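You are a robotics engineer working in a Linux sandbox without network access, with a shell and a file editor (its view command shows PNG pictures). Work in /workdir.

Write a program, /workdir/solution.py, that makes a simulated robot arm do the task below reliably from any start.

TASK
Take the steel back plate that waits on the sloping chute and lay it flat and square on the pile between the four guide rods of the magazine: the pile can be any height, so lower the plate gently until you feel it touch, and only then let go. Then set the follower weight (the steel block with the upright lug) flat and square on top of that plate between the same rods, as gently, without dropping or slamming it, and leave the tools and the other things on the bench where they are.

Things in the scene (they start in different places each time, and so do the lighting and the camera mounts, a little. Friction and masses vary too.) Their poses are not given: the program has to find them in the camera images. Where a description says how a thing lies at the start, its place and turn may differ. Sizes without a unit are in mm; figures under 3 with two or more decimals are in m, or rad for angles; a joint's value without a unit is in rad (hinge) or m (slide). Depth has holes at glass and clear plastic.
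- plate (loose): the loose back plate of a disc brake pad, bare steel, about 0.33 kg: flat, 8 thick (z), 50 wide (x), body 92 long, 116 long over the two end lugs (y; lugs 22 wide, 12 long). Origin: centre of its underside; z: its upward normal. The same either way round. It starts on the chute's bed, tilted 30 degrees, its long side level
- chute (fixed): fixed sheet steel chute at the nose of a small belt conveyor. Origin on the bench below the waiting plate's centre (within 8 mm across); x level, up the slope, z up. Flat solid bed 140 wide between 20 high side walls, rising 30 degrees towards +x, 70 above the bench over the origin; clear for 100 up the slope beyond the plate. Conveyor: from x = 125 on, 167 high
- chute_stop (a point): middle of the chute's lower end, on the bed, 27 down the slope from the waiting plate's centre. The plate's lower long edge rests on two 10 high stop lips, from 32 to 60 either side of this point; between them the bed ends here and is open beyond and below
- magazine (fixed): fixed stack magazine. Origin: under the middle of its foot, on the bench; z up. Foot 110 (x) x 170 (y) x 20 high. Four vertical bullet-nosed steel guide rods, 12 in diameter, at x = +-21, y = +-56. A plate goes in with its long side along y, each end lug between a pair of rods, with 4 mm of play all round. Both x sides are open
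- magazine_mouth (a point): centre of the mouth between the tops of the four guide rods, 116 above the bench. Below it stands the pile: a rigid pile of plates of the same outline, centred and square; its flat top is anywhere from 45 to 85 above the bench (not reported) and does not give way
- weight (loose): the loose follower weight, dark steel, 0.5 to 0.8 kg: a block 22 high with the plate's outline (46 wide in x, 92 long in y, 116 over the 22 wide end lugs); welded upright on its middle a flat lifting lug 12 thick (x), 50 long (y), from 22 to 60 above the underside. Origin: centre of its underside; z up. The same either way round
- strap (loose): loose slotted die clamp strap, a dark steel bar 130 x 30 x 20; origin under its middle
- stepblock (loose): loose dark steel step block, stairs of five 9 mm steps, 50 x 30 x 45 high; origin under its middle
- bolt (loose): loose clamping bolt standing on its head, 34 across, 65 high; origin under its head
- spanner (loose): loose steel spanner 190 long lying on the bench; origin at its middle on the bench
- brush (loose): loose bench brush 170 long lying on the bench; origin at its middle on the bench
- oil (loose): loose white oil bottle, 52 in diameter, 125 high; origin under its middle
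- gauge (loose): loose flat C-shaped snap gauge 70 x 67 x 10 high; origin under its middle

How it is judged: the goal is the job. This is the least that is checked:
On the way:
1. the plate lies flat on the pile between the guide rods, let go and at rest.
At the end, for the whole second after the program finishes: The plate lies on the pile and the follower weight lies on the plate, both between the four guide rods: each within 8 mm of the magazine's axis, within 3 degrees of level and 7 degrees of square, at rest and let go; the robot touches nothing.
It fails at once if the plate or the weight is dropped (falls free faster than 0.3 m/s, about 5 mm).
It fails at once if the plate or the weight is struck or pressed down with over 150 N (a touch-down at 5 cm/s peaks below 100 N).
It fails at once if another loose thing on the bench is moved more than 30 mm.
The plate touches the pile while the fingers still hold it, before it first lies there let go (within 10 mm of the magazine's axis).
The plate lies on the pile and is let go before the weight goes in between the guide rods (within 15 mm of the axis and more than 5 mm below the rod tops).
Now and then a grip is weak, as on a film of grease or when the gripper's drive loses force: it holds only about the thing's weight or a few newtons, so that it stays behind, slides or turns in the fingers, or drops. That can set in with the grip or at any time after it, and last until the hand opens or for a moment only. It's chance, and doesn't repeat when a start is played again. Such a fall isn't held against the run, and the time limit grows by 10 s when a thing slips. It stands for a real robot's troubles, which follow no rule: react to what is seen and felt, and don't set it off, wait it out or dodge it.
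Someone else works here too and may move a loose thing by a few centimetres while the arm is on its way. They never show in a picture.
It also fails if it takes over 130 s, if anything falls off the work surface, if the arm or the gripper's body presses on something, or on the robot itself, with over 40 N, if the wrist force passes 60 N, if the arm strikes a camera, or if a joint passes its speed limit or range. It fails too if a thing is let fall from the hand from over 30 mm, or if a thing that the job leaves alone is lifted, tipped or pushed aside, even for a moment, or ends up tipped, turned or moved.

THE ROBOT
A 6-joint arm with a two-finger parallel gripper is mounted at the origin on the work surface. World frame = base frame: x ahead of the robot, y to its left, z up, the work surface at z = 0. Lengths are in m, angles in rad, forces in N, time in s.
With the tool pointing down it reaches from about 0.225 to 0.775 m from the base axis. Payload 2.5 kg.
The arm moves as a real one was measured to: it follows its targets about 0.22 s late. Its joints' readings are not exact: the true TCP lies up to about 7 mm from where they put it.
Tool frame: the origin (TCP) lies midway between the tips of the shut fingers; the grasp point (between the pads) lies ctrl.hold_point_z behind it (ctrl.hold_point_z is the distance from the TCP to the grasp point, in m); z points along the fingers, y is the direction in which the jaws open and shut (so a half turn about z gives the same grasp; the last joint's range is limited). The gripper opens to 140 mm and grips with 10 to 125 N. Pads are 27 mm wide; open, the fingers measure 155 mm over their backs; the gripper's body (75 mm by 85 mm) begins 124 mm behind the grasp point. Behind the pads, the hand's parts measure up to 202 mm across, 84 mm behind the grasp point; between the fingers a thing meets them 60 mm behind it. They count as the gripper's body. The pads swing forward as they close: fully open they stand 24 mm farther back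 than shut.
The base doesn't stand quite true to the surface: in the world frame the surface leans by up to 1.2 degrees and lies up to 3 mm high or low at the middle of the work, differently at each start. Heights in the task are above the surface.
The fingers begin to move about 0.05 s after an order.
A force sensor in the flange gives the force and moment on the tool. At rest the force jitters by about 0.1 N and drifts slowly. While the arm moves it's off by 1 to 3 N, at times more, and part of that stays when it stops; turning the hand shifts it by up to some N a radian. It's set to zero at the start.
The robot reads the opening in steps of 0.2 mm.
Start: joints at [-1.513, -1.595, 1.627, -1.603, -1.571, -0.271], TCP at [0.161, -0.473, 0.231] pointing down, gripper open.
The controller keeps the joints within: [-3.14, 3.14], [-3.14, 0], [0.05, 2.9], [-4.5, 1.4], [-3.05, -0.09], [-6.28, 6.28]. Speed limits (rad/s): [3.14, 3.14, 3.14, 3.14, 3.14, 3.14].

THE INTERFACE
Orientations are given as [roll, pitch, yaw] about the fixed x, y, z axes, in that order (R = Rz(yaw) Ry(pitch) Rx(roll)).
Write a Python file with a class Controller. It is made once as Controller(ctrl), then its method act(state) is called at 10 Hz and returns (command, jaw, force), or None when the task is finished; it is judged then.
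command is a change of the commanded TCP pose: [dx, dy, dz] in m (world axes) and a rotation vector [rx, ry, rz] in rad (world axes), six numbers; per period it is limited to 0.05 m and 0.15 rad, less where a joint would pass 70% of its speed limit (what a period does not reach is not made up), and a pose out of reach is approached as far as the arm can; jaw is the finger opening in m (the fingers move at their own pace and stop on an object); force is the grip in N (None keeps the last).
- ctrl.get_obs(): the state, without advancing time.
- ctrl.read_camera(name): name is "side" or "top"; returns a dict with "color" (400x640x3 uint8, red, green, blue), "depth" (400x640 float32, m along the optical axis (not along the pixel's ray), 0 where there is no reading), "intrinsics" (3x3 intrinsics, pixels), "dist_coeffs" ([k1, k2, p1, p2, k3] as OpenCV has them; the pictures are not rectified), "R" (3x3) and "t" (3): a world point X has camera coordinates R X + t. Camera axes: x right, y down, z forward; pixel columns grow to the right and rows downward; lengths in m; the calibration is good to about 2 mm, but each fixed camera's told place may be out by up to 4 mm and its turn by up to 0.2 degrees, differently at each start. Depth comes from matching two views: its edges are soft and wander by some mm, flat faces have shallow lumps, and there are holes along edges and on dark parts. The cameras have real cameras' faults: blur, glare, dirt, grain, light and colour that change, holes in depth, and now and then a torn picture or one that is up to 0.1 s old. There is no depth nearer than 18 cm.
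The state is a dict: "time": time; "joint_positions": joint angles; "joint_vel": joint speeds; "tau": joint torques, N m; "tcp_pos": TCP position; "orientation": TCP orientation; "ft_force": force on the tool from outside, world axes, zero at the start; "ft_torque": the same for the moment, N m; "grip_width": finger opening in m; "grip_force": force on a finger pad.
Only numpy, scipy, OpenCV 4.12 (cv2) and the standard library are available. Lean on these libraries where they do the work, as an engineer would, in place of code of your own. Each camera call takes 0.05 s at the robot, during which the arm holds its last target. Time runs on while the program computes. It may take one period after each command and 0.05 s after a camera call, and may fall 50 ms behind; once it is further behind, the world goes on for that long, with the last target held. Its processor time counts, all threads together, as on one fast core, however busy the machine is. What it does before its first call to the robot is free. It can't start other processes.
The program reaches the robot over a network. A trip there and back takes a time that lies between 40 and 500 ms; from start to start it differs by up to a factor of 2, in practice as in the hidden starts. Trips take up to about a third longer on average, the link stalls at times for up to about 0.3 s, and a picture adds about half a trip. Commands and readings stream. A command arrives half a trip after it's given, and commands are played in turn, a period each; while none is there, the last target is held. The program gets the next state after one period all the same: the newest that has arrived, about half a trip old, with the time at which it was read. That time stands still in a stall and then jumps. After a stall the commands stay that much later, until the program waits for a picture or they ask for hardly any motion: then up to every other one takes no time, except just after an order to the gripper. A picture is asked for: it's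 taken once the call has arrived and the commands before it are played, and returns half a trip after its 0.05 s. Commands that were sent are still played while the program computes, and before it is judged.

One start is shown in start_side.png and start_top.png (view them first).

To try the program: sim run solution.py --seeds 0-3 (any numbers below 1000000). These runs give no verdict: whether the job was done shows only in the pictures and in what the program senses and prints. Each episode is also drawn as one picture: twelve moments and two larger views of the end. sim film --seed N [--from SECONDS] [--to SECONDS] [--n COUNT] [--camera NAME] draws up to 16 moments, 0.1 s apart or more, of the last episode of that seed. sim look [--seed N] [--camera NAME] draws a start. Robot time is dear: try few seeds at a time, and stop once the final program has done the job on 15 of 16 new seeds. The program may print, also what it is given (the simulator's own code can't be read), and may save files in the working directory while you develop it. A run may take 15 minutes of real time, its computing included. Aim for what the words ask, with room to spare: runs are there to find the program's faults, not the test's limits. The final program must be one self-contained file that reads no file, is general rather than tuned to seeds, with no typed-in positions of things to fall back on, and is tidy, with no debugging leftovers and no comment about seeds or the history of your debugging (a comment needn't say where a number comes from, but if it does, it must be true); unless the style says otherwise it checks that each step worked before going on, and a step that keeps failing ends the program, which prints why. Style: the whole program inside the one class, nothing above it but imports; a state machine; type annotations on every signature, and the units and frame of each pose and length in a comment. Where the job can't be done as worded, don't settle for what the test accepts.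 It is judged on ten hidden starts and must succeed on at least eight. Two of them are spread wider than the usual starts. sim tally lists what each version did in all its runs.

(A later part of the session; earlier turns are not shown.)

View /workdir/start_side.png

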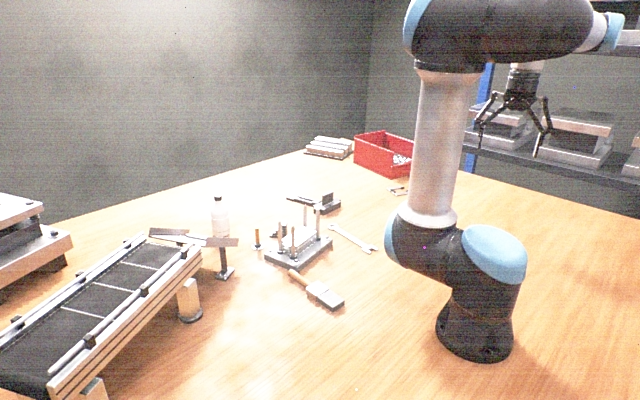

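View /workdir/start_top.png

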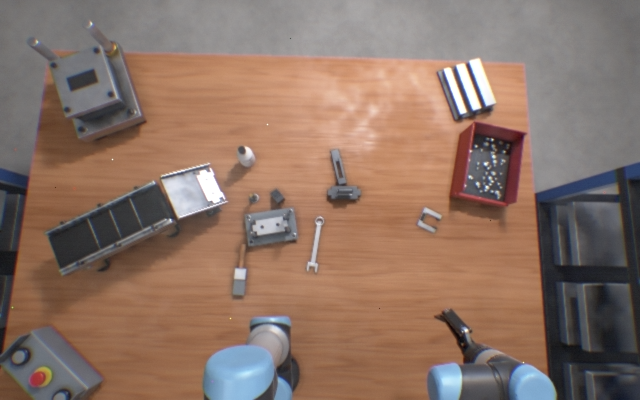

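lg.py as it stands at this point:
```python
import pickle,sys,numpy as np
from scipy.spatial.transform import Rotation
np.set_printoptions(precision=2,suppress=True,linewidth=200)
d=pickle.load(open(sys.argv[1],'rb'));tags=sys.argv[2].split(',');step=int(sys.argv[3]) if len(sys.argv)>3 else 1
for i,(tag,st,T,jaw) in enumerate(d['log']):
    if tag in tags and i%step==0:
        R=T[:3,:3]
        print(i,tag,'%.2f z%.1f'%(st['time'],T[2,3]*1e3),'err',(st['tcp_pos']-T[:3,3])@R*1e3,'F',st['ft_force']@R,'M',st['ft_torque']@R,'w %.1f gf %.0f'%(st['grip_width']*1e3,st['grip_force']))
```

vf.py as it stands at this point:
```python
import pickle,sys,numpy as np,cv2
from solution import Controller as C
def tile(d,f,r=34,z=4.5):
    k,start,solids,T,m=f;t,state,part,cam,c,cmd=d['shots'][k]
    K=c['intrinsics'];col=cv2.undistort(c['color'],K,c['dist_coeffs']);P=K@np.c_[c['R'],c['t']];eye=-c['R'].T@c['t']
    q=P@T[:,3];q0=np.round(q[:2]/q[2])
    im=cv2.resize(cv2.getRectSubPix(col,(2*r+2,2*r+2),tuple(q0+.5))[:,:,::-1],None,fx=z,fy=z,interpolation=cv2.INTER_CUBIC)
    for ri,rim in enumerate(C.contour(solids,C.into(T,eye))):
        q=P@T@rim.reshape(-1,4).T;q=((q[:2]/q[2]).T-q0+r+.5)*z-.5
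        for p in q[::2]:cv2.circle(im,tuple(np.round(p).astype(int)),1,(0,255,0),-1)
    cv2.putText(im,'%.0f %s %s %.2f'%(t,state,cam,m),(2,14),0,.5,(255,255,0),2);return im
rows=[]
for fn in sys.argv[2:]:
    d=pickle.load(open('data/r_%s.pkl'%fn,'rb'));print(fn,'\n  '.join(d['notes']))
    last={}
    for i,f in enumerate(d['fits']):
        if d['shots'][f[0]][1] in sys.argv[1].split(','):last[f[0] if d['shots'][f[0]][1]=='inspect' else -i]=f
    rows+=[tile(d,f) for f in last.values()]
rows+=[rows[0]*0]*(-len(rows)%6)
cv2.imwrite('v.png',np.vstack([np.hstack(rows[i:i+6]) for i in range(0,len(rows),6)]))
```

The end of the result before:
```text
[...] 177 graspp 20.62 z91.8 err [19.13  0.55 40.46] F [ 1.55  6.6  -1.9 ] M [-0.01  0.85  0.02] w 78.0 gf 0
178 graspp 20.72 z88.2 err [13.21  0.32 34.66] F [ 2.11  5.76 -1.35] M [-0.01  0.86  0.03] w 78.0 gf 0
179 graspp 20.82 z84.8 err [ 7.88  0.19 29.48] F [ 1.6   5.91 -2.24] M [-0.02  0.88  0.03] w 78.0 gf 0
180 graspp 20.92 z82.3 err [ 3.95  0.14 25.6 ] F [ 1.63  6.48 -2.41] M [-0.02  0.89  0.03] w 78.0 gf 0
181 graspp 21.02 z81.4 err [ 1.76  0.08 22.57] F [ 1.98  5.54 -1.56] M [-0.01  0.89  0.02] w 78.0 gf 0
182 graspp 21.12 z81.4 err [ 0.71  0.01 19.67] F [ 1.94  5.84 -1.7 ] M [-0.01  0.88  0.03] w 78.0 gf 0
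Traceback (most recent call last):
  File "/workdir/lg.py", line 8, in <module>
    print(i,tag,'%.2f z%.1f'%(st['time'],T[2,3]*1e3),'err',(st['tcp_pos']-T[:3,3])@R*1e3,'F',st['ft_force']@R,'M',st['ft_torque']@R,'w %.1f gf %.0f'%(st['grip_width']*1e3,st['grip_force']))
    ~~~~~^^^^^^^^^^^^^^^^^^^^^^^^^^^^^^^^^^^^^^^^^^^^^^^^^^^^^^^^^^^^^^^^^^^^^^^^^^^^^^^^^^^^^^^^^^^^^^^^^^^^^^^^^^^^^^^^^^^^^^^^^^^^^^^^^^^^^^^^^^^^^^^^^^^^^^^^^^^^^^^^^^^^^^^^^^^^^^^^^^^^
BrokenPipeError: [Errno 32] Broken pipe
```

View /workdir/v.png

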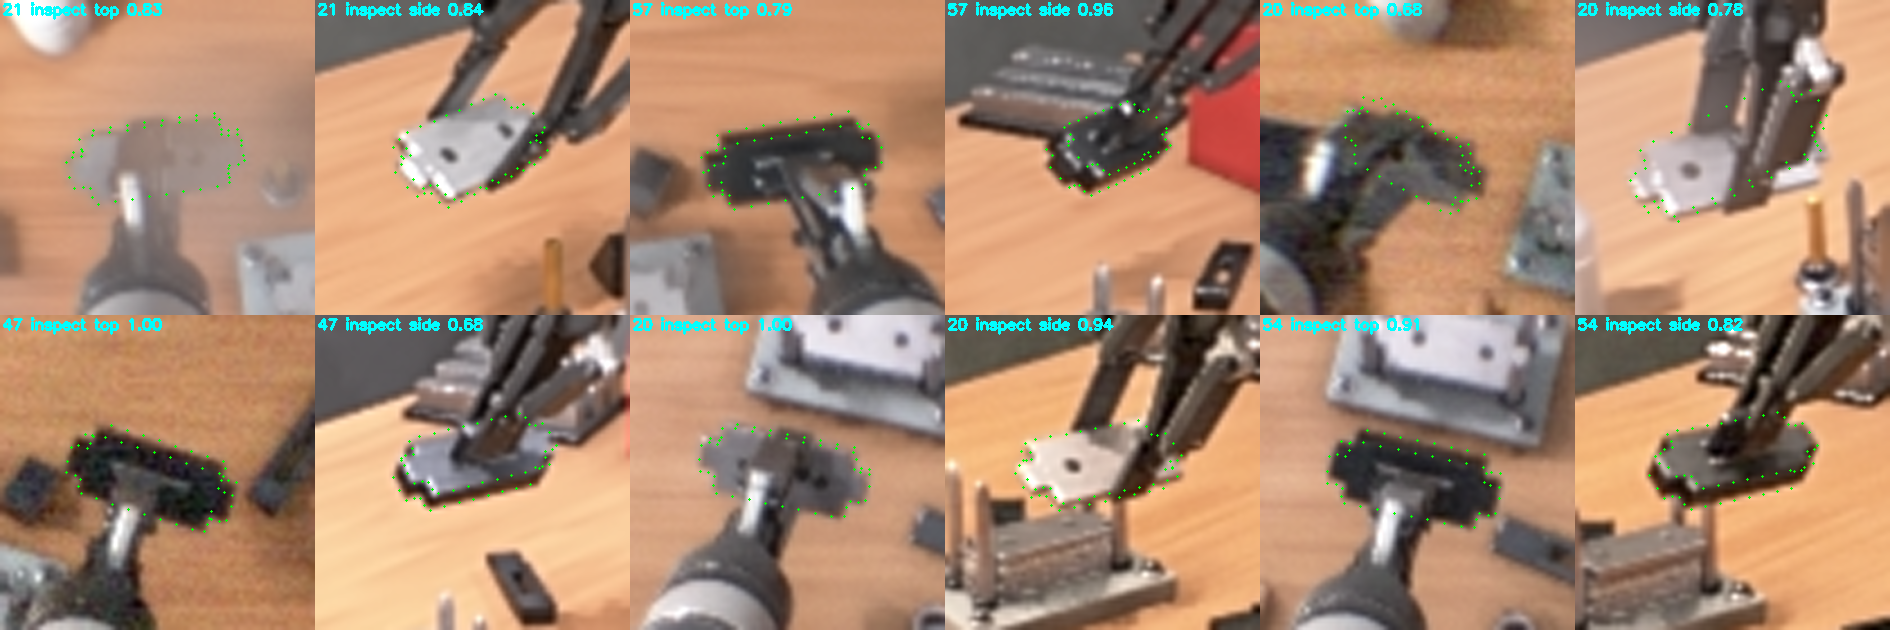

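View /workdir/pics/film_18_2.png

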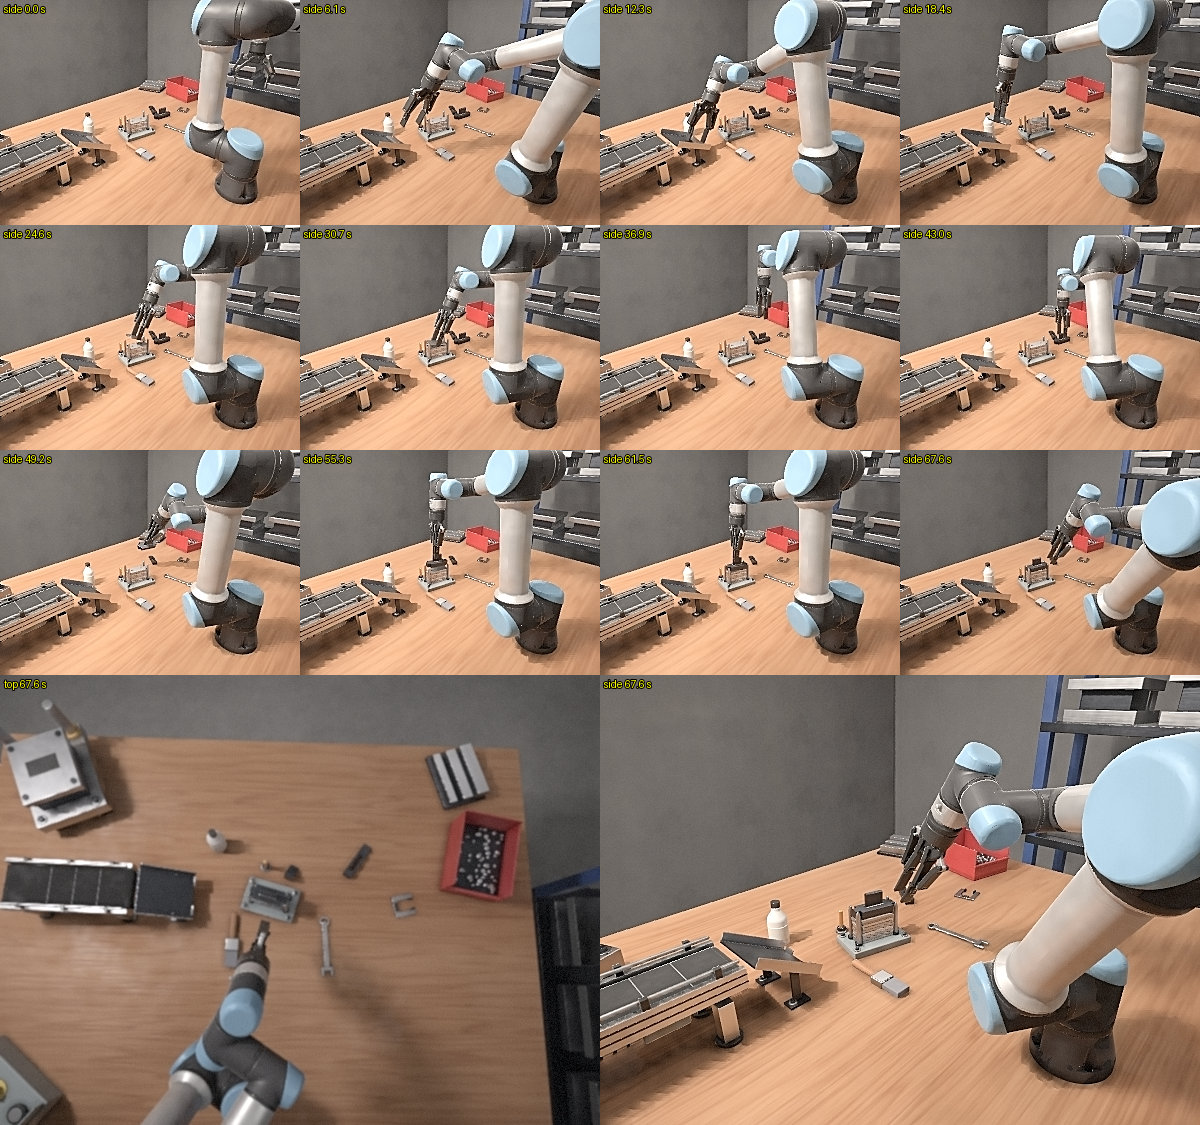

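```bash
cd /workdir; python3 lg.py data/r_116_11.pkl graspp 2>/dev/null| head -68 | tail -32; python3 lg.py data/r_102_22.pkl graspp | tail -42|head -30; sed -i 's/r=34,z=4.5/r=30,z=5.1/; s/1,(0,255,0),-1)/1,((0,255,0),(255,0,0))[ri] if ri==0 or (rim[0,0,2]>-1) else 0,-1)/; s/for ri,rim in enumerate(C.contour(solids,C.into(T,eye))):/for ri,rim in list(enumerate(C.contour(solids,C.into(T,eye))))[::-1]:/; s/q\[::2\]/q/' vf.py; python3 vf.py inspect 102_22 112_6 138_23 >/dev/null; python3 -c "
import pickle
print(pickle.load(open('data/r_116_11.pkl','rb'))['notes'])"; sim film --seed 1 --from 12 --to 15.2 --n 4
```

View /workdir/v.png

```text
80 graspp 10.22 z77.0 err [0.   0.   0.63] F [ 2.02  6.1  -1.74] M [-0.01  0.84  0.02] w 78.0 gf 0
81 graspp 10.32 z76.7 err [-0.    0.    0.91] F [ 2.11  6.11 -1.64] M [-0.01  0.84  0.03] w 78.0 gf 0
82 graspp 10.43 z76.5 err [-0.    0.    1.21] F [ 2.18  6.01 -1.69] M [-0.    0.86  0.03] w 78.0 gf 0
83 graspp 10.53 z76.2 err [0.   0.01 1.5 ] F [ 2.13  6.31 -1.8 ] M [-0.02  0.85  0.02] w 78.0 gf 0
84 graspp 10.62 z75.9 err [0.  0.  1.8] F [ 2.01  6.09 -1.69] M [-0.01  0.85  0.03] w 78.0 gf 0
85 graspp 10.72 z75.9 err [-0.  -0.   1.8] F [ 1.84  6.11 -1.78] M [-0.01  0.86  0.04] w 78.0 gf 0
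86 graspp 10.82 z75.7 err [-0.  -0.   1.8] F [ 2.15  6.05 -1.76] M [-0.    0.85  0.02] w 78.0 gf 0
87 graspp 10.93 z75.5 err [-0.   0.   1.8] F [ 1.92  5.82 -1.61] M [-0.02  0.86  0.03] w 78.0 gf 0
88 graspp 11.03 z75.2 err [0.  0.  1.8] F [ 2.08  5.62 -1.68] M [-0.01  0.86  0.03] w 78.0 gf 0
89 graspp 11.12 z75.0 err [ 0.  -0.   1.8] F [ 1.97  5.53 -1.86] M [-0.02  0.86  0.03] w 78.0 gf 0
90 graspp 11.22 z74.7 err [-0.   0.   1.8] F [ 1.87  5.87 -1.7 ] M [-0.01  0.85  0.02] w 78.0 gf 0
91 graspp 11.32 z74.5 err [0.   0.01 1.8 ] F [ 1.76  5.65 -1.65] M [-0.01  0.86  0.02] w 78.0 gf 0
92 graspp 11.43 z74.4 err [-0.   0.   1.8] F [ 1.81  5.49 -1.73] M [-0.01  0.86  0.03] w 78.0 gf 0
93 graspp 11.53 z74.2 err [-0.   0.   1.8] F [ 1.73  5.72 -1.69] M [-0.01  0.86  0.02] w 78.0 gf 0
94 graspp 11.62 z74.0 err [0.  0.  1.8] F [ 1.67  5.73 -1.73] M [-0.01  0.86  0.04] w 78.0 gf 0
95 graspp 11.72 z73.7 err [0.  0.  1.8] F [ 1.69  5.83 -1.56] M [-0.01  0.87  0.04] w 78.0 gf 0
96 graspp 11.82 z73.5 err [-0.   0.   1.8] F [ 1.63  5.81 -1.75] M [-0.02  0.86  0.03] w 78.0 gf 0
97 graspp 11.93 z73.3 err [0.  0.  1.8] F [ 1.63  5.79 -1.56] M [-0.01  0.85  0.03] w 78.0 gf 0
98 graspp 12.03 z73.1 err [0.  0.  1.8] F [ 1.39  5.69 -1.57] M [-0.02  0.87  0.02] w 78.0 gf 0
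99 graspp 12.12 z72.9 err [-0.    0.01  1.8 ] F [ 1.38  5.63 -1.54] M [-0.    0.86  0.02] w 78.0 gf 0
100 graspp 12.22 z72.7 err [-0.    0.01  1.8 ] F [ 1.78  5.81 -1.35] M [-0.01  0.85  0.04] w 78.0 gf 0
101 graspp 12.32 z72.5 err [-0.  -0.   1.8] F [ 1.68  5.65 -1.46] M [-0.02  0.86  0.04] w 78.0 gf 0
102 graspp 12.43 z72.3 err [-0.  -0.   1.8] F [ 1.86  5.95 -1.3 ] M [-0.01  0.86  0.03] w 78.0 gf 0
103 graspp 12.53 z72.0 err [-0.   0.   1.8] F [ 2.01  5.96 -1.21] M [-0.    0.85  0.02] w 78.0 gf 0
104 graspp 12.62 z71.8 err [-0.   0.   1.8] F [ 2.25  5.8  -1.31] M [-0.    0.86  0.03] w 78.0 gf 0
105 graspp 12.72 z71.6 err [0.  0.  1.8] F [ 2.29  6.02 -1.3 ] M [-0.01  0.84  0.02] w 78.0 gf 0
106 graspp 12.82 z71.4 err [ 0.   -0.02  1.8 ] F [2.65 6.58 0.34] M [0.17 0.77 0.05] w 78.0 gf 1
107 graspp 12.93 z72.1 err [-0.03 -0.06  1.01] F [2.31 7.62 2.9 ] M [0.51 0.67 0.07] w 78.0 gf 2
108 graspp 13.03 z73.6 err [-0.08 -0.1  -0.76] F [2.12 8.99 5.44] M [0.88 0.59 0.12] w 78.0 gf 3
109 graspp 13.12 z75.4 err [-0.07 -0.1  -2.86] F [ 1.37 10.03  8.37] M [1.27 0.56 0.2 ] w 78.0 gf 5
110 graspp 13.22 z76.9 err [ 0.01 -0.1  -4.62] F [ 0.25 11.6  11.18] M [1.7  0.57 0.27] w 78.0 gf 6
111 graspp 13.32 z77.5 err [ 0.07 -0.09 -5.39] F [-0.22 12.63 14.07] M [2.16 0.56 0.34] w 78.0 gf 8
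107 graspp 13.15 z75.5 err [ 0.   -0.01  1.8 ] F [ 1.8  -8.96  3.47] M [-0.29 -1.    0.09] w 78.0 gf 0
108 graspp 13.25 z75.3 err [ 0.  -0.   1.8] F [ 1.71 -9.27  3.48] M [-0.29 -1.01  0.09] w 78.0 gf 0
109 graspp 13.35 z75.1 err [ 0.   -0.01  1.8 ] F [ 1.74 -9.4   3.62] M [-0.29 -1.    0.1 ] w 78.0 gf 0
110 graspp 13.45 z75.0 err [-0.   0.   1.8] F [ 1.4  -9.73  3.46] M [-0.31 -1.    0.1 ] w 78.0 gf 0
111 graspp 13.55 z74.8 err [-0.   -0.01  1.8 ] F [ 1.51 -9.65  3.3 ] M [-0.3  -0.99  0.1 ] w 78.0 gf 0
112 graspp 13.65 z74.6 err [-0.  -0.   1.8] F [ 1.7  -9.67  3.28] M [-0.3  -1.    0.09] w 78.0 gf 0
113 graspp 13.75 z74.4 err [-0.  -0.   1.8] F [ 1.72 -9.63  3.41] M [-0.29 -1.    0.09] w 78.0 gf 0
114 graspp 13.85 z74.2 err [ 0.  -0.   1.8] F [ 1.68 -9.5   3.43] M [-0.3  -0.99  0.09] w 78.0 gf 0
115 graspp 13.95 z74.0 err [ 0.  -0.   1.8] F [ 1.42 -9.89  3.37] M [-0.3  -0.99  0.1 ] w 78.0 gf 0
116 graspp 14.05 z73.8 err [ 0.   -0.01  1.8 ] F [ 1.33 -9.76  3.23] M [-0.3  -0.99  0.09] w 78.0 gf 0
117 graspp 14.15 z73.6 err [-0.  -0.   1.8] F [ 1.22 -9.65  3.22] M [-0.3  -0.99  0.09] w 78.0 gf 0
118 graspp 14.25 z75.1 err [-0.    0.02 -0.08] F [  1.2  -11.3    7.12] M [-0.81 -0.77  0.17] w 78.0 gf 2
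119 graspp 14.35 z77.9 err [-0.01  0.03 -3.43] F [  1.19 -12.83  10.2 ] M [-1.31 -0.61  0.23] w 78.0 gf 3
120 graspp 14.45 z79.5 err [-0.01  0.05 -5.25] F [  1.05 -14.58  13.35] M [-1.84 -0.4   0.3 ] w 78.0 gf 5
121 graspp 14.55 z81.0 err [ 3.05  0.07 -5.29] F [  0.81 -16.2   16.65] M [-2.37 -0.2   0.37] w 78.0 gf 7
122 graspp 14.65 z82.6 err [ 6.11  0.09 -5.35] F [  0.81 -17.86  19.91] M [-2.93  0.    0.44] w 78.0 gf 8
123 graspp 14.75 z82.6 err [ 6.1   0.12 -5.38] F [  0.64 -19.64  23.29] M [-3.49  0.2   0.5 ] w 78.0 gf 10
124 graspp 14.85 z82.6 err [ 6.14  0.11 -5.33] F [  0.91 -18.52  20.65] M [-3.15  0.01  0.47] w 78.0 gf 9
125 graspp 14.95 z82.6 err [ 6.18 -0.   -5.01] F [  1.95 -10.27   3.42] M [-0.46 -1.04  0.11] w 78.0 gf 0
126 graspp 15.05 z82.6 err [ 6.13 -0.02 -3.62] F [ 1.7  -9.83  3.61] M [-0.31 -1.    0.1 ] w 78.0 gf 0
127 graspp 15.15 z82.6 err [ 5.85  0.01 -1.84] F [  1.71 -10.32   3.  ] M [-0.31 -1.02  0.1 ] w 78.0 gf 0
128 graspp 15.25 z82.6 err [ 4.36  0.02 -0.82] F [ 1.8  -9.49  3.19] M [-0.31 -1.04  0.09] w 78.0 gf 0
129 graspp 15.35 z82.6 err [ 2.3   0.02 -0.33] F [ 2.26 -9.52  3.03] M [-0.3  -1.    0.09] w 71.0 gf 0
130 graspp 15.45 z82.6 err [ 1.01  0.02 -0.12] F [ 1.85 -9.39  2.9 ] M [-0.31 -1.01  0.09] w 64.0 gf 0
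131 graspp 15.55 z82.6 err [0.68 0.03 0.06] F [  5.03 -10.33   4.67] M [-0.46 -1.92  0.12] w 57.2 gf 1
132 graspp 15.65 z82.6 err [0.56 0.1  0.2 ] F [ 5.35 -9.21  5.57] M [-0.31 -2.09  0.1 ] w 50.2 gf 1
133 graspp 15.75 z82.6 err [0.56 0.32 0.64] F [ 5.01 -9.52 10.16] M [-0.51 -2.07  0.1 ] w 47.3 gf 45
134 graspp 15.85 z82.6 err [0.55 0.33 0.64] F [ 4.79 -9.56 10.15] M [-0.49 -2.12  0.11] w 47.3 gf 45
135 graspp 15.95 z83.7 err [ 1.12  0.32 -0.32] F [ 4.9  -9.46 10.04] M [-0.48 -2.13  0.1 ] w 47.3 gf 45
136 graspp 16.05 z86.5 err [ 2.54  0.33 -2.7 ] F [ 5.02 -9.68  9.94] M [-0.48 -2.15  0.09] w 47.3 gf 45
['0.0 survey', '1.7 locate', '6.6 grasp', '12.9 learn [ 0.21 -0.46  0.86] -4.7 -> [-1.   2.1 -3.9]', '14.9 recover', '16.4 locate', '18.5 grasp', '26.6 learn [ 0.21 -0.46  0.86] -0.2 -> [-1.   2.2 -4. ]', '28.6 recover', '30.1 locate', '32.2 grasp', '40.4 learn [ 0.21 -0.46  0.86] -0.0 -> [-1.   2.2 -4. ]', '42.4 recover', '43.9 locate', '46.0 grasp', '54.2 learn [ 0.21 -0.46  0.86] 0.0 -> [-1.   2.2 -4. ]']
picture: /workdir/pics/part_0_1.png
```

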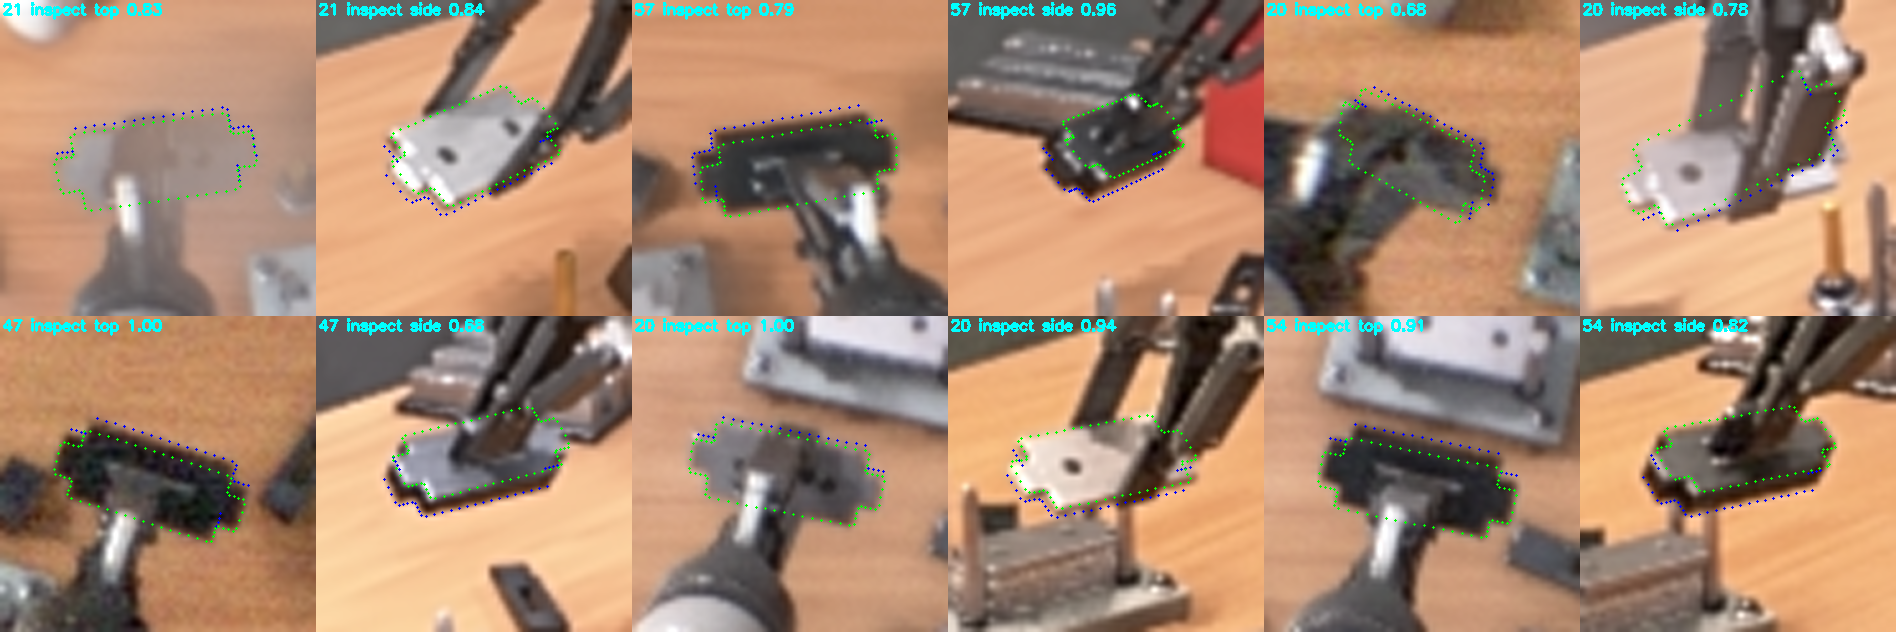

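View /workdir/pics/part_0_1.png

```bash
cd /workdir; python3 lg.py data/e_5802.pkl back,close 2>/dev/null| sed -n '1,4p;24,32p';  for f in 112_6 138_23; do python3 lg.py data/r_$f.pkl graspp | grep -A7 -m1 -E 'w (7[0-6]|6)';done; python3 lg.py data/r_116_11.pkl graspp | grep -A7 -E 'w (7[0-4])' | tail -20; python3 vf.py locate 116_11 >/dev/null
```

View /workdir/v.png

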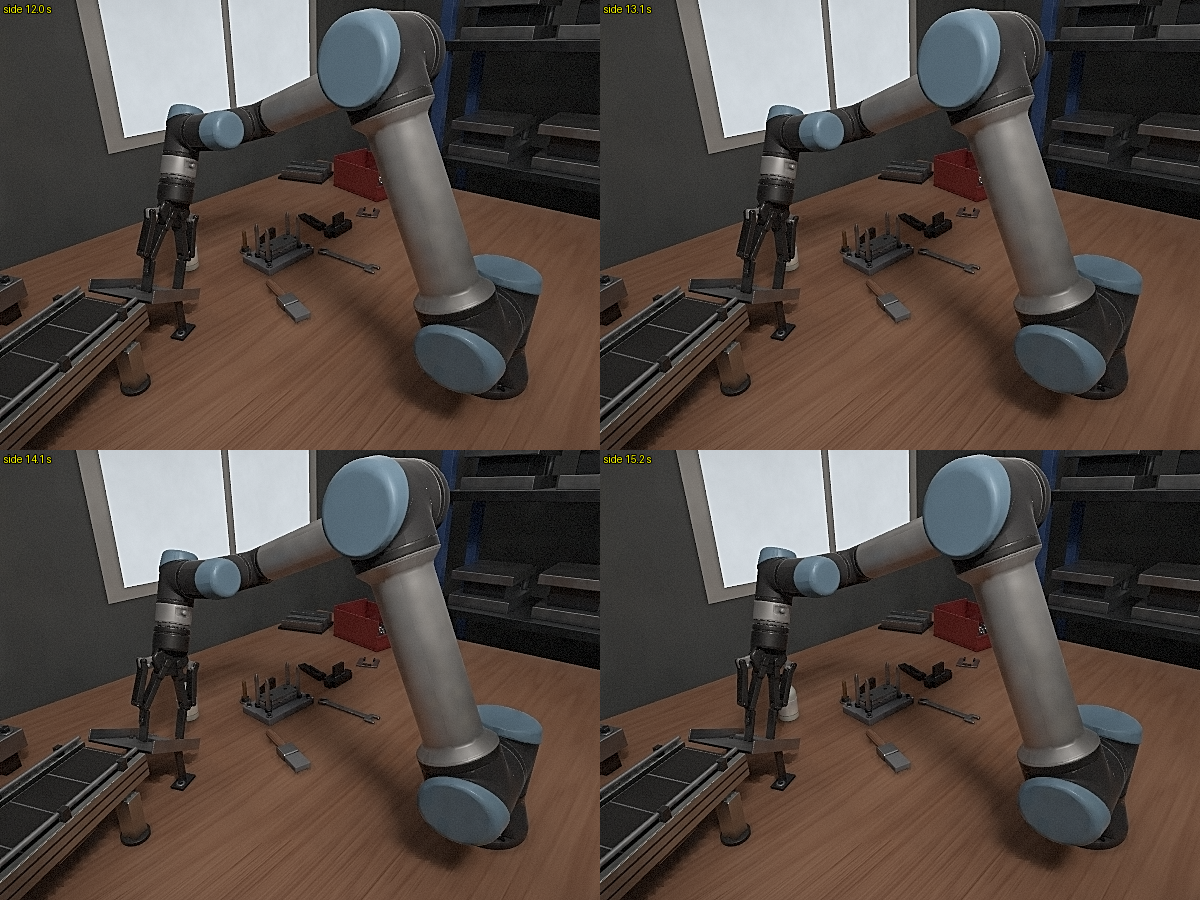

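```text
111 back 13.95 z70.5 err [-0.04 -0.03 -2.68] F [ 7.28  0.99 -2.75] M [ 0.79  0.57 -0.11] w 75.1 gf 2
112 back 14.05 z70.5 err [-0.07 -0.04 -2.61] F [ 9.46  1.3  -7.51] M [ 0.5   1.36 -0.2 ] w 75.1 gf 5
113 back 14.15 z70.5 err [-0.1  -0.03 -2.54] F [ 11.94   1.53 -12.46] M [ 0.19  2.16 -0.3 ] w 75.1 gf 7
114 back 14.25 z70.5 err [-0.13 -0.03 -2.47] F [ 14.45   2.06 -17.54] M [-0.12  2.99 -0.39] w 75.1 gf 10
134 close 16.25 z77.1 err [0.   0.   0.02] F [6.08 0.91 2.41] M [ 0.98 -0.05 -0.05] w 75.1 gf 0
135 close 16.35 z77.1 err [0. 0. 0.] F [6.09 0.93 2.4 ] M [ 0.97 -0.05 -0.04] w 75.1 gf 0
136 close 16.45 z77.1 err [-0.  0. -0.] F [5.92 0.93 2.49] M [ 0.97 -0.05 -0.03] w 71.0 gf 0
137 close 16.55 z77.1 err [-0.16 -0.32 -0.35] F [ 12.76   2.51 -17.69] M [ 0.41  2.18 -0.06] w 47.5 gf 39
138 close 16.65 z77.1 err [-0.34 -0.23 -0.63] F [ 5.84 -0.3  -4.04] M [ 1.29  0.02 -0.05] w 47.5 gf 41
139 close 16.75 z77.1 err [-0.34 -0.23 -0.63] F [ 6.04 -0.11 -4.11] M [ 1.3   0.01 -0.03] w 47.5 gf 41
140 close 16.85 z77.1 err [-0.34 -0.23 -0.63] F [ 6.05 -0.21 -3.99] M [ 1.31  0.01 -0.04] w 47.5 gf 41
141 close 16.95 z77.1 err [-0.34 -0.23 -0.63] F [ 6.19 -0.35 -4.05] M [ 1.3   0.01 -0.03] w 47.5 gf 41
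142 close 17.05 z77.1 err [-0.34 -0.23 -0.63] F [ 5.96 -0.27 -4.1 ] M [ 1.3   0.01 -0.04] w 47.5 gf 41
119 graspp 14.11 z81.0 err [ 3.3   0.03 -0.52] F [-1.2   0.34 -0.43] M [ 0.   -0.96  0.  ] w 74.0 gf 0
120 graspp 14.21 z81.0 err [ 1.54  0.02 -0.2 ] F [-1.21 -0.13 -0.46] M [ 0.   -0.96  0.  ] w 67.0 gf 0
121 graspp 14.31 z81.0 err [ 0.66  0.03 -0.07] F [-1.97  0.08 -0.38] M [-0.   -1.02  0.01] w 60.0 gf 0
122 graspp 14.41 z81.0 err [0.7  0.08 0.08] F [3.37 0.76 1.74] M [ 0.08 -2.09  0.03] w 53.0 gf 1
123 graspp 14.51 z81.0 err [0.47 0.22 0.3 ] F [ 1.76 -3.52 17.17] M [-1.19 -1.85  0.01] w 47.3 gf 45
124 graspp 14.61 z81.0 err [0.36 0.42 0.51] F [ 1.17 -0.38  6.53] M [-0.12 -1.88  0.02] w 47.3 gf 45
125 graspp 14.71 z82.2 err [ 0.93  0.41 -0.45] F [ 1.18 -0.33  6.28] M [-0.1  -1.89  0.02] w 47.3 gf 45
126 graspp 14.81 z84.9 err [ 2.34  0.39 -2.83] F [ 1.42 -0.4   6.2 ] M [-0.11 -1.91  0.01] w 47.3 gf 45
123 graspp 14.55 z72.2 err [ 3.21  0.03 -0.51] F [-0.1  -2.4  -0.34] M [-0.05 -0.94 -0.02] w 74.0 gf 0
124 graspp 14.65 z72.2 err [ 1.51  0.03 -0.2 ] F [ 0.18 -2.56 -0.25] M [-0.06 -0.93 -0.01] w 67.0 gf 0
125 graspp 14.75 z72.2 err [ 0.65  0.03 -0.07] F [-0.35 -2.41 -0.64] M [-0.05 -0.93 -0.02] w 60.0 gf 0
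126 graspp 14.84 z72.2 err [ 0.28  0.   -0.03] F [ 0.27 -2.71 -0.44] M [-0.06 -0.95 -0.03] w 54.6 gf 0
127 graspp 14.95 z72.2 err [0.45 0.2  0.27] F [ 2.06 -6.25 20.64] M [-1.45 -1.61 -0.02] w 47.3 gf 44
128 graspp 15.05 z72.2 err [0.41 0.41 0.47] F [ 2.85 -2.83  6.99] M [-0.2  -1.85 -0.02] w 47.3 gf 44
129 graspp 15.14 z73.3 err [ 0.95  0.39 -0.49] F [ 2.7  -2.68  6.73] M [-0.17 -1.89 -0.02] w 47.3 gf 44
130 graspp 15.24 z76.1 err [ 2.34  0.33 -2.9 ] F [ 2.62 -2.75  6.85] M [-0.17 -1.92 -0.  ] w 47.3 gf 44
255 graspp 28.42 z80.2 err [ 0.81 -2.07  3.04] F [ 7.44  3.81 26.09] M [-0.35  0.39  1.07] w 41.0 gf 41
256 graspp 28.52 z80.2 err [ 0.81 -2.07  3.05] F [ 7.2   3.84 26.27] M [-0.37  0.41  1.09] w 41.0 gf 41
--
380 graspp 41.61 z80.2 err [-3.22  0.01 -0.29] F [ 1.94  6.37 -1.94] M [-0.17  0.71  0.03] w 74.0 gf 0
381 graspp 41.71 z80.2 err [-1.5   0.01 -0.11] F [ 2.27  6.69 -1.99] M [-0.16  0.7   0.06] w 67.0 gf 0
382 graspp 41.81 z80.2 err [-1.11 -0.03  0.15] F [-5.24  9.68 14.12] M [ 0.86  3.6  -0.  ] w 60.2 gf 9
383 graspp 41.91 z80.2 err [-1.19 -0.5   1.01] F [-8.26  9.71 22.86] M [ 1.08  5.04 -0.03] w 53.2 gf 13
384 graspp 42.01 z80.2 err [-1.07 -1.09  1.82] F [ 0.92  4.77 26.63] M [-0.59  1.65  0.59] w 46.9 gf 32
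385 graspp 42.11 z80.2 err [ 0.08 -1.77  2.53] F [13.65  3.92 33.92] M [-0.15 -1.4   1.03] w 42.3 gf 45
386 graspp 42.21 z80.2 err [ 0.8  -2.08  3.05] F [ 7.89  4.11 25.96] M [-0.37  0.4   1.09] w 41.0 gf 41
387 graspp 42.31 z80.2 err [ 0.81 -2.08  3.05] F [ 7.56  3.98 26.01] M [-0.4   0.41  1.09] w 41.0 gf 41
--
511 graspp 55.40 z80.2 err [-3.23  0.01 -0.29] F [ 1.82  6.48 -1.61] M [-0.18  0.71  0.04] w 74.0 gf 0
512 graspp 55.50 z80.2 err [-1.5   0.01 -0.11] F [ 2.25  6.43 -2.1 ] M [-0.18  0.7   0.05] w 67.0 gf 0
513 graspp 55.60 z80.2 err [-1.11 -0.03  0.15] F [-5.03  8.88 13.34] M [ 0.87  3.6  -0.01] w 60.0 gf 9
514 graspp 55.70 z80.2 err [-1.19 -0.5   1.01] F [-8.41  8.96 22.63] M [ 1.07  5.05 -0.04] w 53.2 gf 13
515 graspp 55.80 z80.2 err [-1.08 -1.09  1.82] F [ 0.    5.28 27.22] M [-0.52  1.78  0.59] w 46.9 gf 32
516 graspp 55.90 z80.2 err [ 0.08 -1.77  2.53] F [14.12  3.61 33.64] M [-0.1  -1.46  1.02] w 42.3 gf 46
517 graspp 56.00 z80.2 err [ 0.77 -2.06  3.04] F [ 7.7   3.97 25.87] M [-0.34  0.45  1.06] w 41.2 gf 41
518 graspp 56.10 z80.2 err [ 0.77 -2.06  3.03] F [ 7.58  4.05 25.71] M [-0.35  0.47  1.07] w 41.2 gf 41
```

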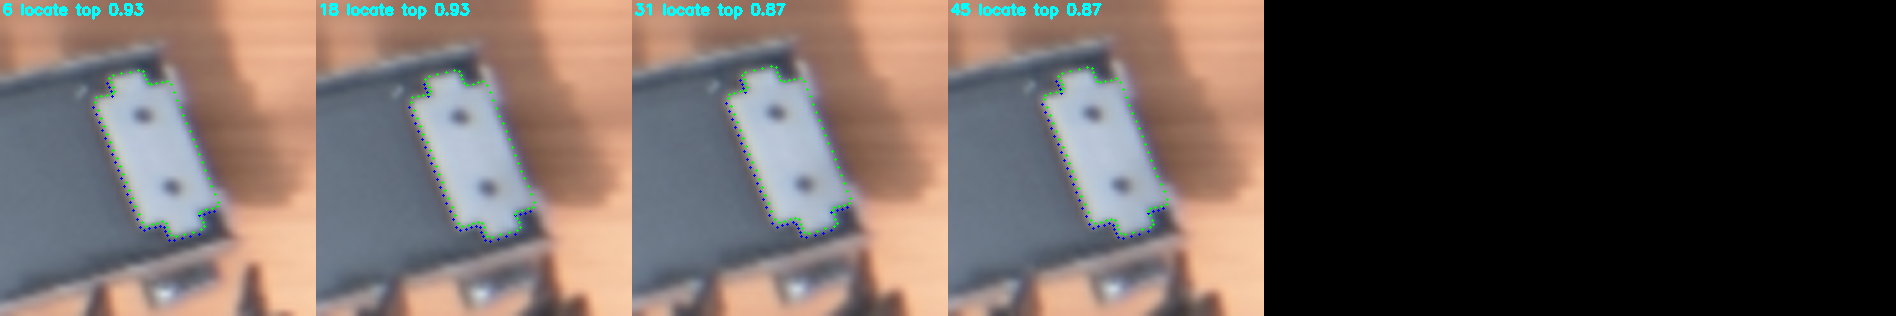

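```bash
cd /workdir; cat > x.txt <<'E'
    def grasp(s):
        place=s.nearer_way_round(s.found);sg=np.sign(place[2,0])
        yield from s.come_over(place@s.pose((0,0,.03)))
        for x,w,z in((0,.078,.002),(.022,.078,.01),(.075,.078,.002),(.075,.048,.006),(.075,.012,.008),(.105,.012,.008),(0,.012,.016)):
            s.jaw=w
            yield from s.move(place@s.pose((x*sg,0,.025)),.1)
            yield from s.move(place@s.pose((x*sg,0,z+.002)),.06)
            free=yield from s.settle();m0=s.obs['ft_torque']
            yield from s.feel(place@s.pose((x*sg,0,-.02)),free,4,.0012)
            h=s.hand();R=h[:3,:3]
            print(x,w,'z %.2f'%(s.into(place,h[:3,3])[2]*1e3),((s.obs['ft_force']-free)@R).round(1),((s.obs['ft_torque']-m0)@R).round(2),sg)
            yield from s.move(place@s.pose((x*sg,0,.025)),.1)
        return 'done'
E
python3 mkdev.py x.txt; sim run dev.py --seeds 1
```

```text
seed 1: ran (62.77 s, 0.3 s of it while the program computed)
  peaks (forces smoothed over 0.04 s; joint_speed as a share of its limit): {'wrist_N': 13.27, 'joint_speed': 0.41}
  printed:
    0 0.078 z -1.05 [0.1 1.5 4.8] [ 0.66 -0.09  0.09] 1.0
    0.022 0.078 z 2.24 [0.2 1.5 5.3] [ 0.64  0.2  -0.08] 1.0
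    0.075 0.078 z -1.37 [-0.1  1.7  4.2] [ 0.61 -0.01  0.08] 1.0
    0.075 0.048 z 1.86 [-0.9  2.1  5.5] [0.74 0.02 0.06] 1.0
    0.075 0.012 z 2.65 [-0.7  1.5  4.3] [0.61 0.05 0.03] 1.0
    0.105 0.012 z 2.51 [0.1 1.7 5.1] [0.64 0.08 0.03] 1.0
    0 0.012 z 10.91 [-0.7  2.1  5.5] [ 0.76 -0.03  0.04] 1.0
      61.0 s  done plate: the plate and the weight lie on the pile
    data/r_116_11.pkl pile 51.1 
seed 1 drawn, picture: /workdir/pics/film_19_1.png
1 run
```

```bash
cd /workdir; python3 lg.py data/r_116_11.pkl graspp 3 | awk '$3>13 && $3<24'; python3 - <<'E'
import pickle,numpy as np
d=pickle.load(open('/workdir/data/r_116_11.pkl','rb'));print(d['chute'].round(3),d['bench'].round(3))
E
```

```text
111 graspp 13.24 z72.8 err [-0.   0.   1.2] F [ 2.09  5.92 -1.21] M [0.01 0.85 0.03] w 78.0 gf 0
114 graspp 13.54 z72.3 err [-0.   0.   1.2] F [ 2.32  5.68 -1.28] M [-0.    0.87  0.03] w 78.0 gf 0
117 graspp 13.84 z72.0 err [ 0.   -0.02  1.2 ] F [ 2.12  6.05 -0.39] M [0.14 0.79 0.03] w 78.0 gf 1
120 graspp 14.14 z78.0 err [ 0.01 -0.05 -5.95] F [2.78 8.51 4.75] M [0.88 0.54 0.09] w 78.0 gf 3
123 graspp 14.44 z93.6 err [  0.02  -0.12 -24.19] F [ 3.06 10.9   9.4 ] M [1.67 0.28 0.15] w 78.0 gf 6
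126 graspp 14.74 z99.2 err [ -7.75   0.11 -24.36] F [ 2.15  5.81 -1.86] M [-0.    0.84  0.03] w 78.0 gf 0
129 graspp 15.04 z106.5 err [-22.02  -0.08  -9.31] F [ 1.92  5.9  -2.14] M [-0.01  0.86  0.03] w 78.0 gf 0
132 graspp 15.34 z99.2 err [-18.97  -0.05   7.53] F [ 1.04  5.75 -2.43] M [-0.01  0.9   0.03] w 78.0 gf 0
135 graspp 15.64 z95.3 err [-4.96 -0.08 12.96] F [ 1.78  6.39 -2.31] M [-0.02  0.82  0.03] w 78.0 gf 0
138 graspp 15.94 z95.3 err [-0.37 -0.06  8.69] F [ 1.9   5.74 -1.59] M [-0.01  0.85  0.03] w 78.0 gf 0
141 graspp 16.24 z95.3 err [-0.02  0.03  1.28] F [ 2.51  5.95 -1.75] M [0.   0.85 0.02] w 78.0 gf 0
144 graspp 16.54 z95.1 err [-0.    0.01  0.28] F [ 2.23  6.12 -1.51] M [-0.01  0.85  0.03] w 78.0 gf 0
147 graspp 16.84 z94.6 err [-0.   0.   0.8] F [ 2.12  6.07 -1.63] M [0.   0.85 0.02] w 78.0 gf 0
150 graspp 17.14 z94.2 err [-0.   0.   1.2] F [ 2.19  6.07 -1.63] M [0.   0.85 0.03] w 78.0 gf 0
153 graspp 17.44 z93.8 err [0.  0.  1.2] F [ 2.25  5.95 -1.61] M [0.   0.86 0.02] w 78.0 gf 0
156 graspp 17.74 z93.3 err [0.  0.  1.2] F [ 2.46  5.74 -1.95] M [-0.01  0.85  0.02] w 78.0 gf 0
159 graspp 18.04 z93.0 err [-0.   0.   1.2] F [ 2.51  5.93 -1.86] M [-0.01  0.85  0.02] w 78.0 gf 0
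162 graspp 18.34 z92.5 err [0.   0.01 1.2 ] F [ 2.34  5.74 -1.45] M [0.01 0.85 0.03] w 78.0 gf 0
165 graspp 18.64 z92.1 err [0.   0.01 1.2 ] F [ 2.2   5.89 -1.33] M [-0.    0.85  0.02] w 78.0 gf 0
168 graspp 18.94 z91.7 err [0.   0.01 1.2 ] F [ 1.88  6.   -1.3 ] M [0.   0.85 0.03] w 78.0 gf 0
171 graspp 19.24 z91.2 err [-0.   0.   1.2] F [ 2.02  5.83 -1.34] M [-0.    0.86  0.03] w 78.0 gf 0
174 graspp 19.54 z90.8 err [-0.   0.   1.2] F [ 1.48  6.06 -1.22] M [0.01 0.85 0.03] w 78.0 gf 0
177 graspp 19.84 z90.4 err [-0.   0.   1.2] F [ 1.59  6.17 -1.31] M [0.   0.86 0.05] w 78.0 gf 0
180 graspp 20.14 z90.0 err [0.  0.  1.2] F [ 1.71  6.23 -1.51] M [0.01 0.85 0.03] w 78.0 gf 0
183 graspp 20.44 z89.5 err [-0.   0.   1.2] F [ 1.66  5.81 -1.77] M [-0.    0.86  0.04] w 78.0 gf 0
186 graspp 20.74 z89.1 err [-0.   0.   1.2] F [ 1.67  6.09 -1.3 ] M [0.01 0.86 0.03] w 78.0 gf 0
189 graspp 21.04 z88.7 err [0.  0.  1.2] F [ 1.74  6.3  -1.3 ] M [-0.01  0.85  0.03] w 78.0 gf 0
192 graspp 21.34 z88.3 err [-0.   0.   1.2] F [ 1.61  6.04 -1.64] M [-0.    0.86  0.02] w 78.0 gf 0
195 graspp 21.64 z87.9 err [-0.   0.   1.2] F [ 1.92  5.72 -1.27] M [-0.01  0.86  0.03] w 78.0 gf 0
198 graspp 21.94 z87.4 err [0.  0.  1.2] F [ 1.78  6.02 -1.35] M [-0.01  0.85  0.03] w 78.0 gf 0
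201 graspp 22.24 z87.0 err [0.  0.  1.2] F [ 1.85  5.81 -1.38] M [-0.    0.85  0.03] w 78.0 gf 0
204 graspp 22.54 z86.6 err [-0.    0.01  1.2 ] F [ 2.25  5.8  -1.31] M [-0.01  0.85  0.02] w 78.0 gf 0
207 graspp 22.84 z86.2 err [0.   0.01 1.2 ] F [ 2.3   5.69 -1.3 ] M [-0.01  0.86  0.03] w 78.0 gf 0
210 graspp 23.14 z85.9 err [-0.02 -0.04  1.2 ] F [3.04 6.84 2.07] M [ 0.44  0.91 -0.05] w 78.0 gf 2
213 graspp 23.44 z99.3 err [ -0.06  -0.07 -14.44] F [3.39 8.43 6.38] M [ 1.04  0.93 -0.16] w 78.0 gf 4
216 graspp 23.74 z107.4 err [ -1.89  -0.15 -22.92] F [3.83 9.01 8.9 ] M [ 1.26  0.95 -0.2 ] w 78.0 gf 5
[[-0.329 -0.92   0.211  0.581]
 [ 0.796 -0.391 -0.463  0.302]
 [ 0.508  0.016  0.861  0.074]
 [ 0.     0.     0.     1.   ]] [[ 1.     0.     0.018  0.   ]
 [ 0.     1.    -0.003  0.   ]
 [-0.018  0.003  1.     0.014]
 [ 0.     0.     0.     1.   ]]
```

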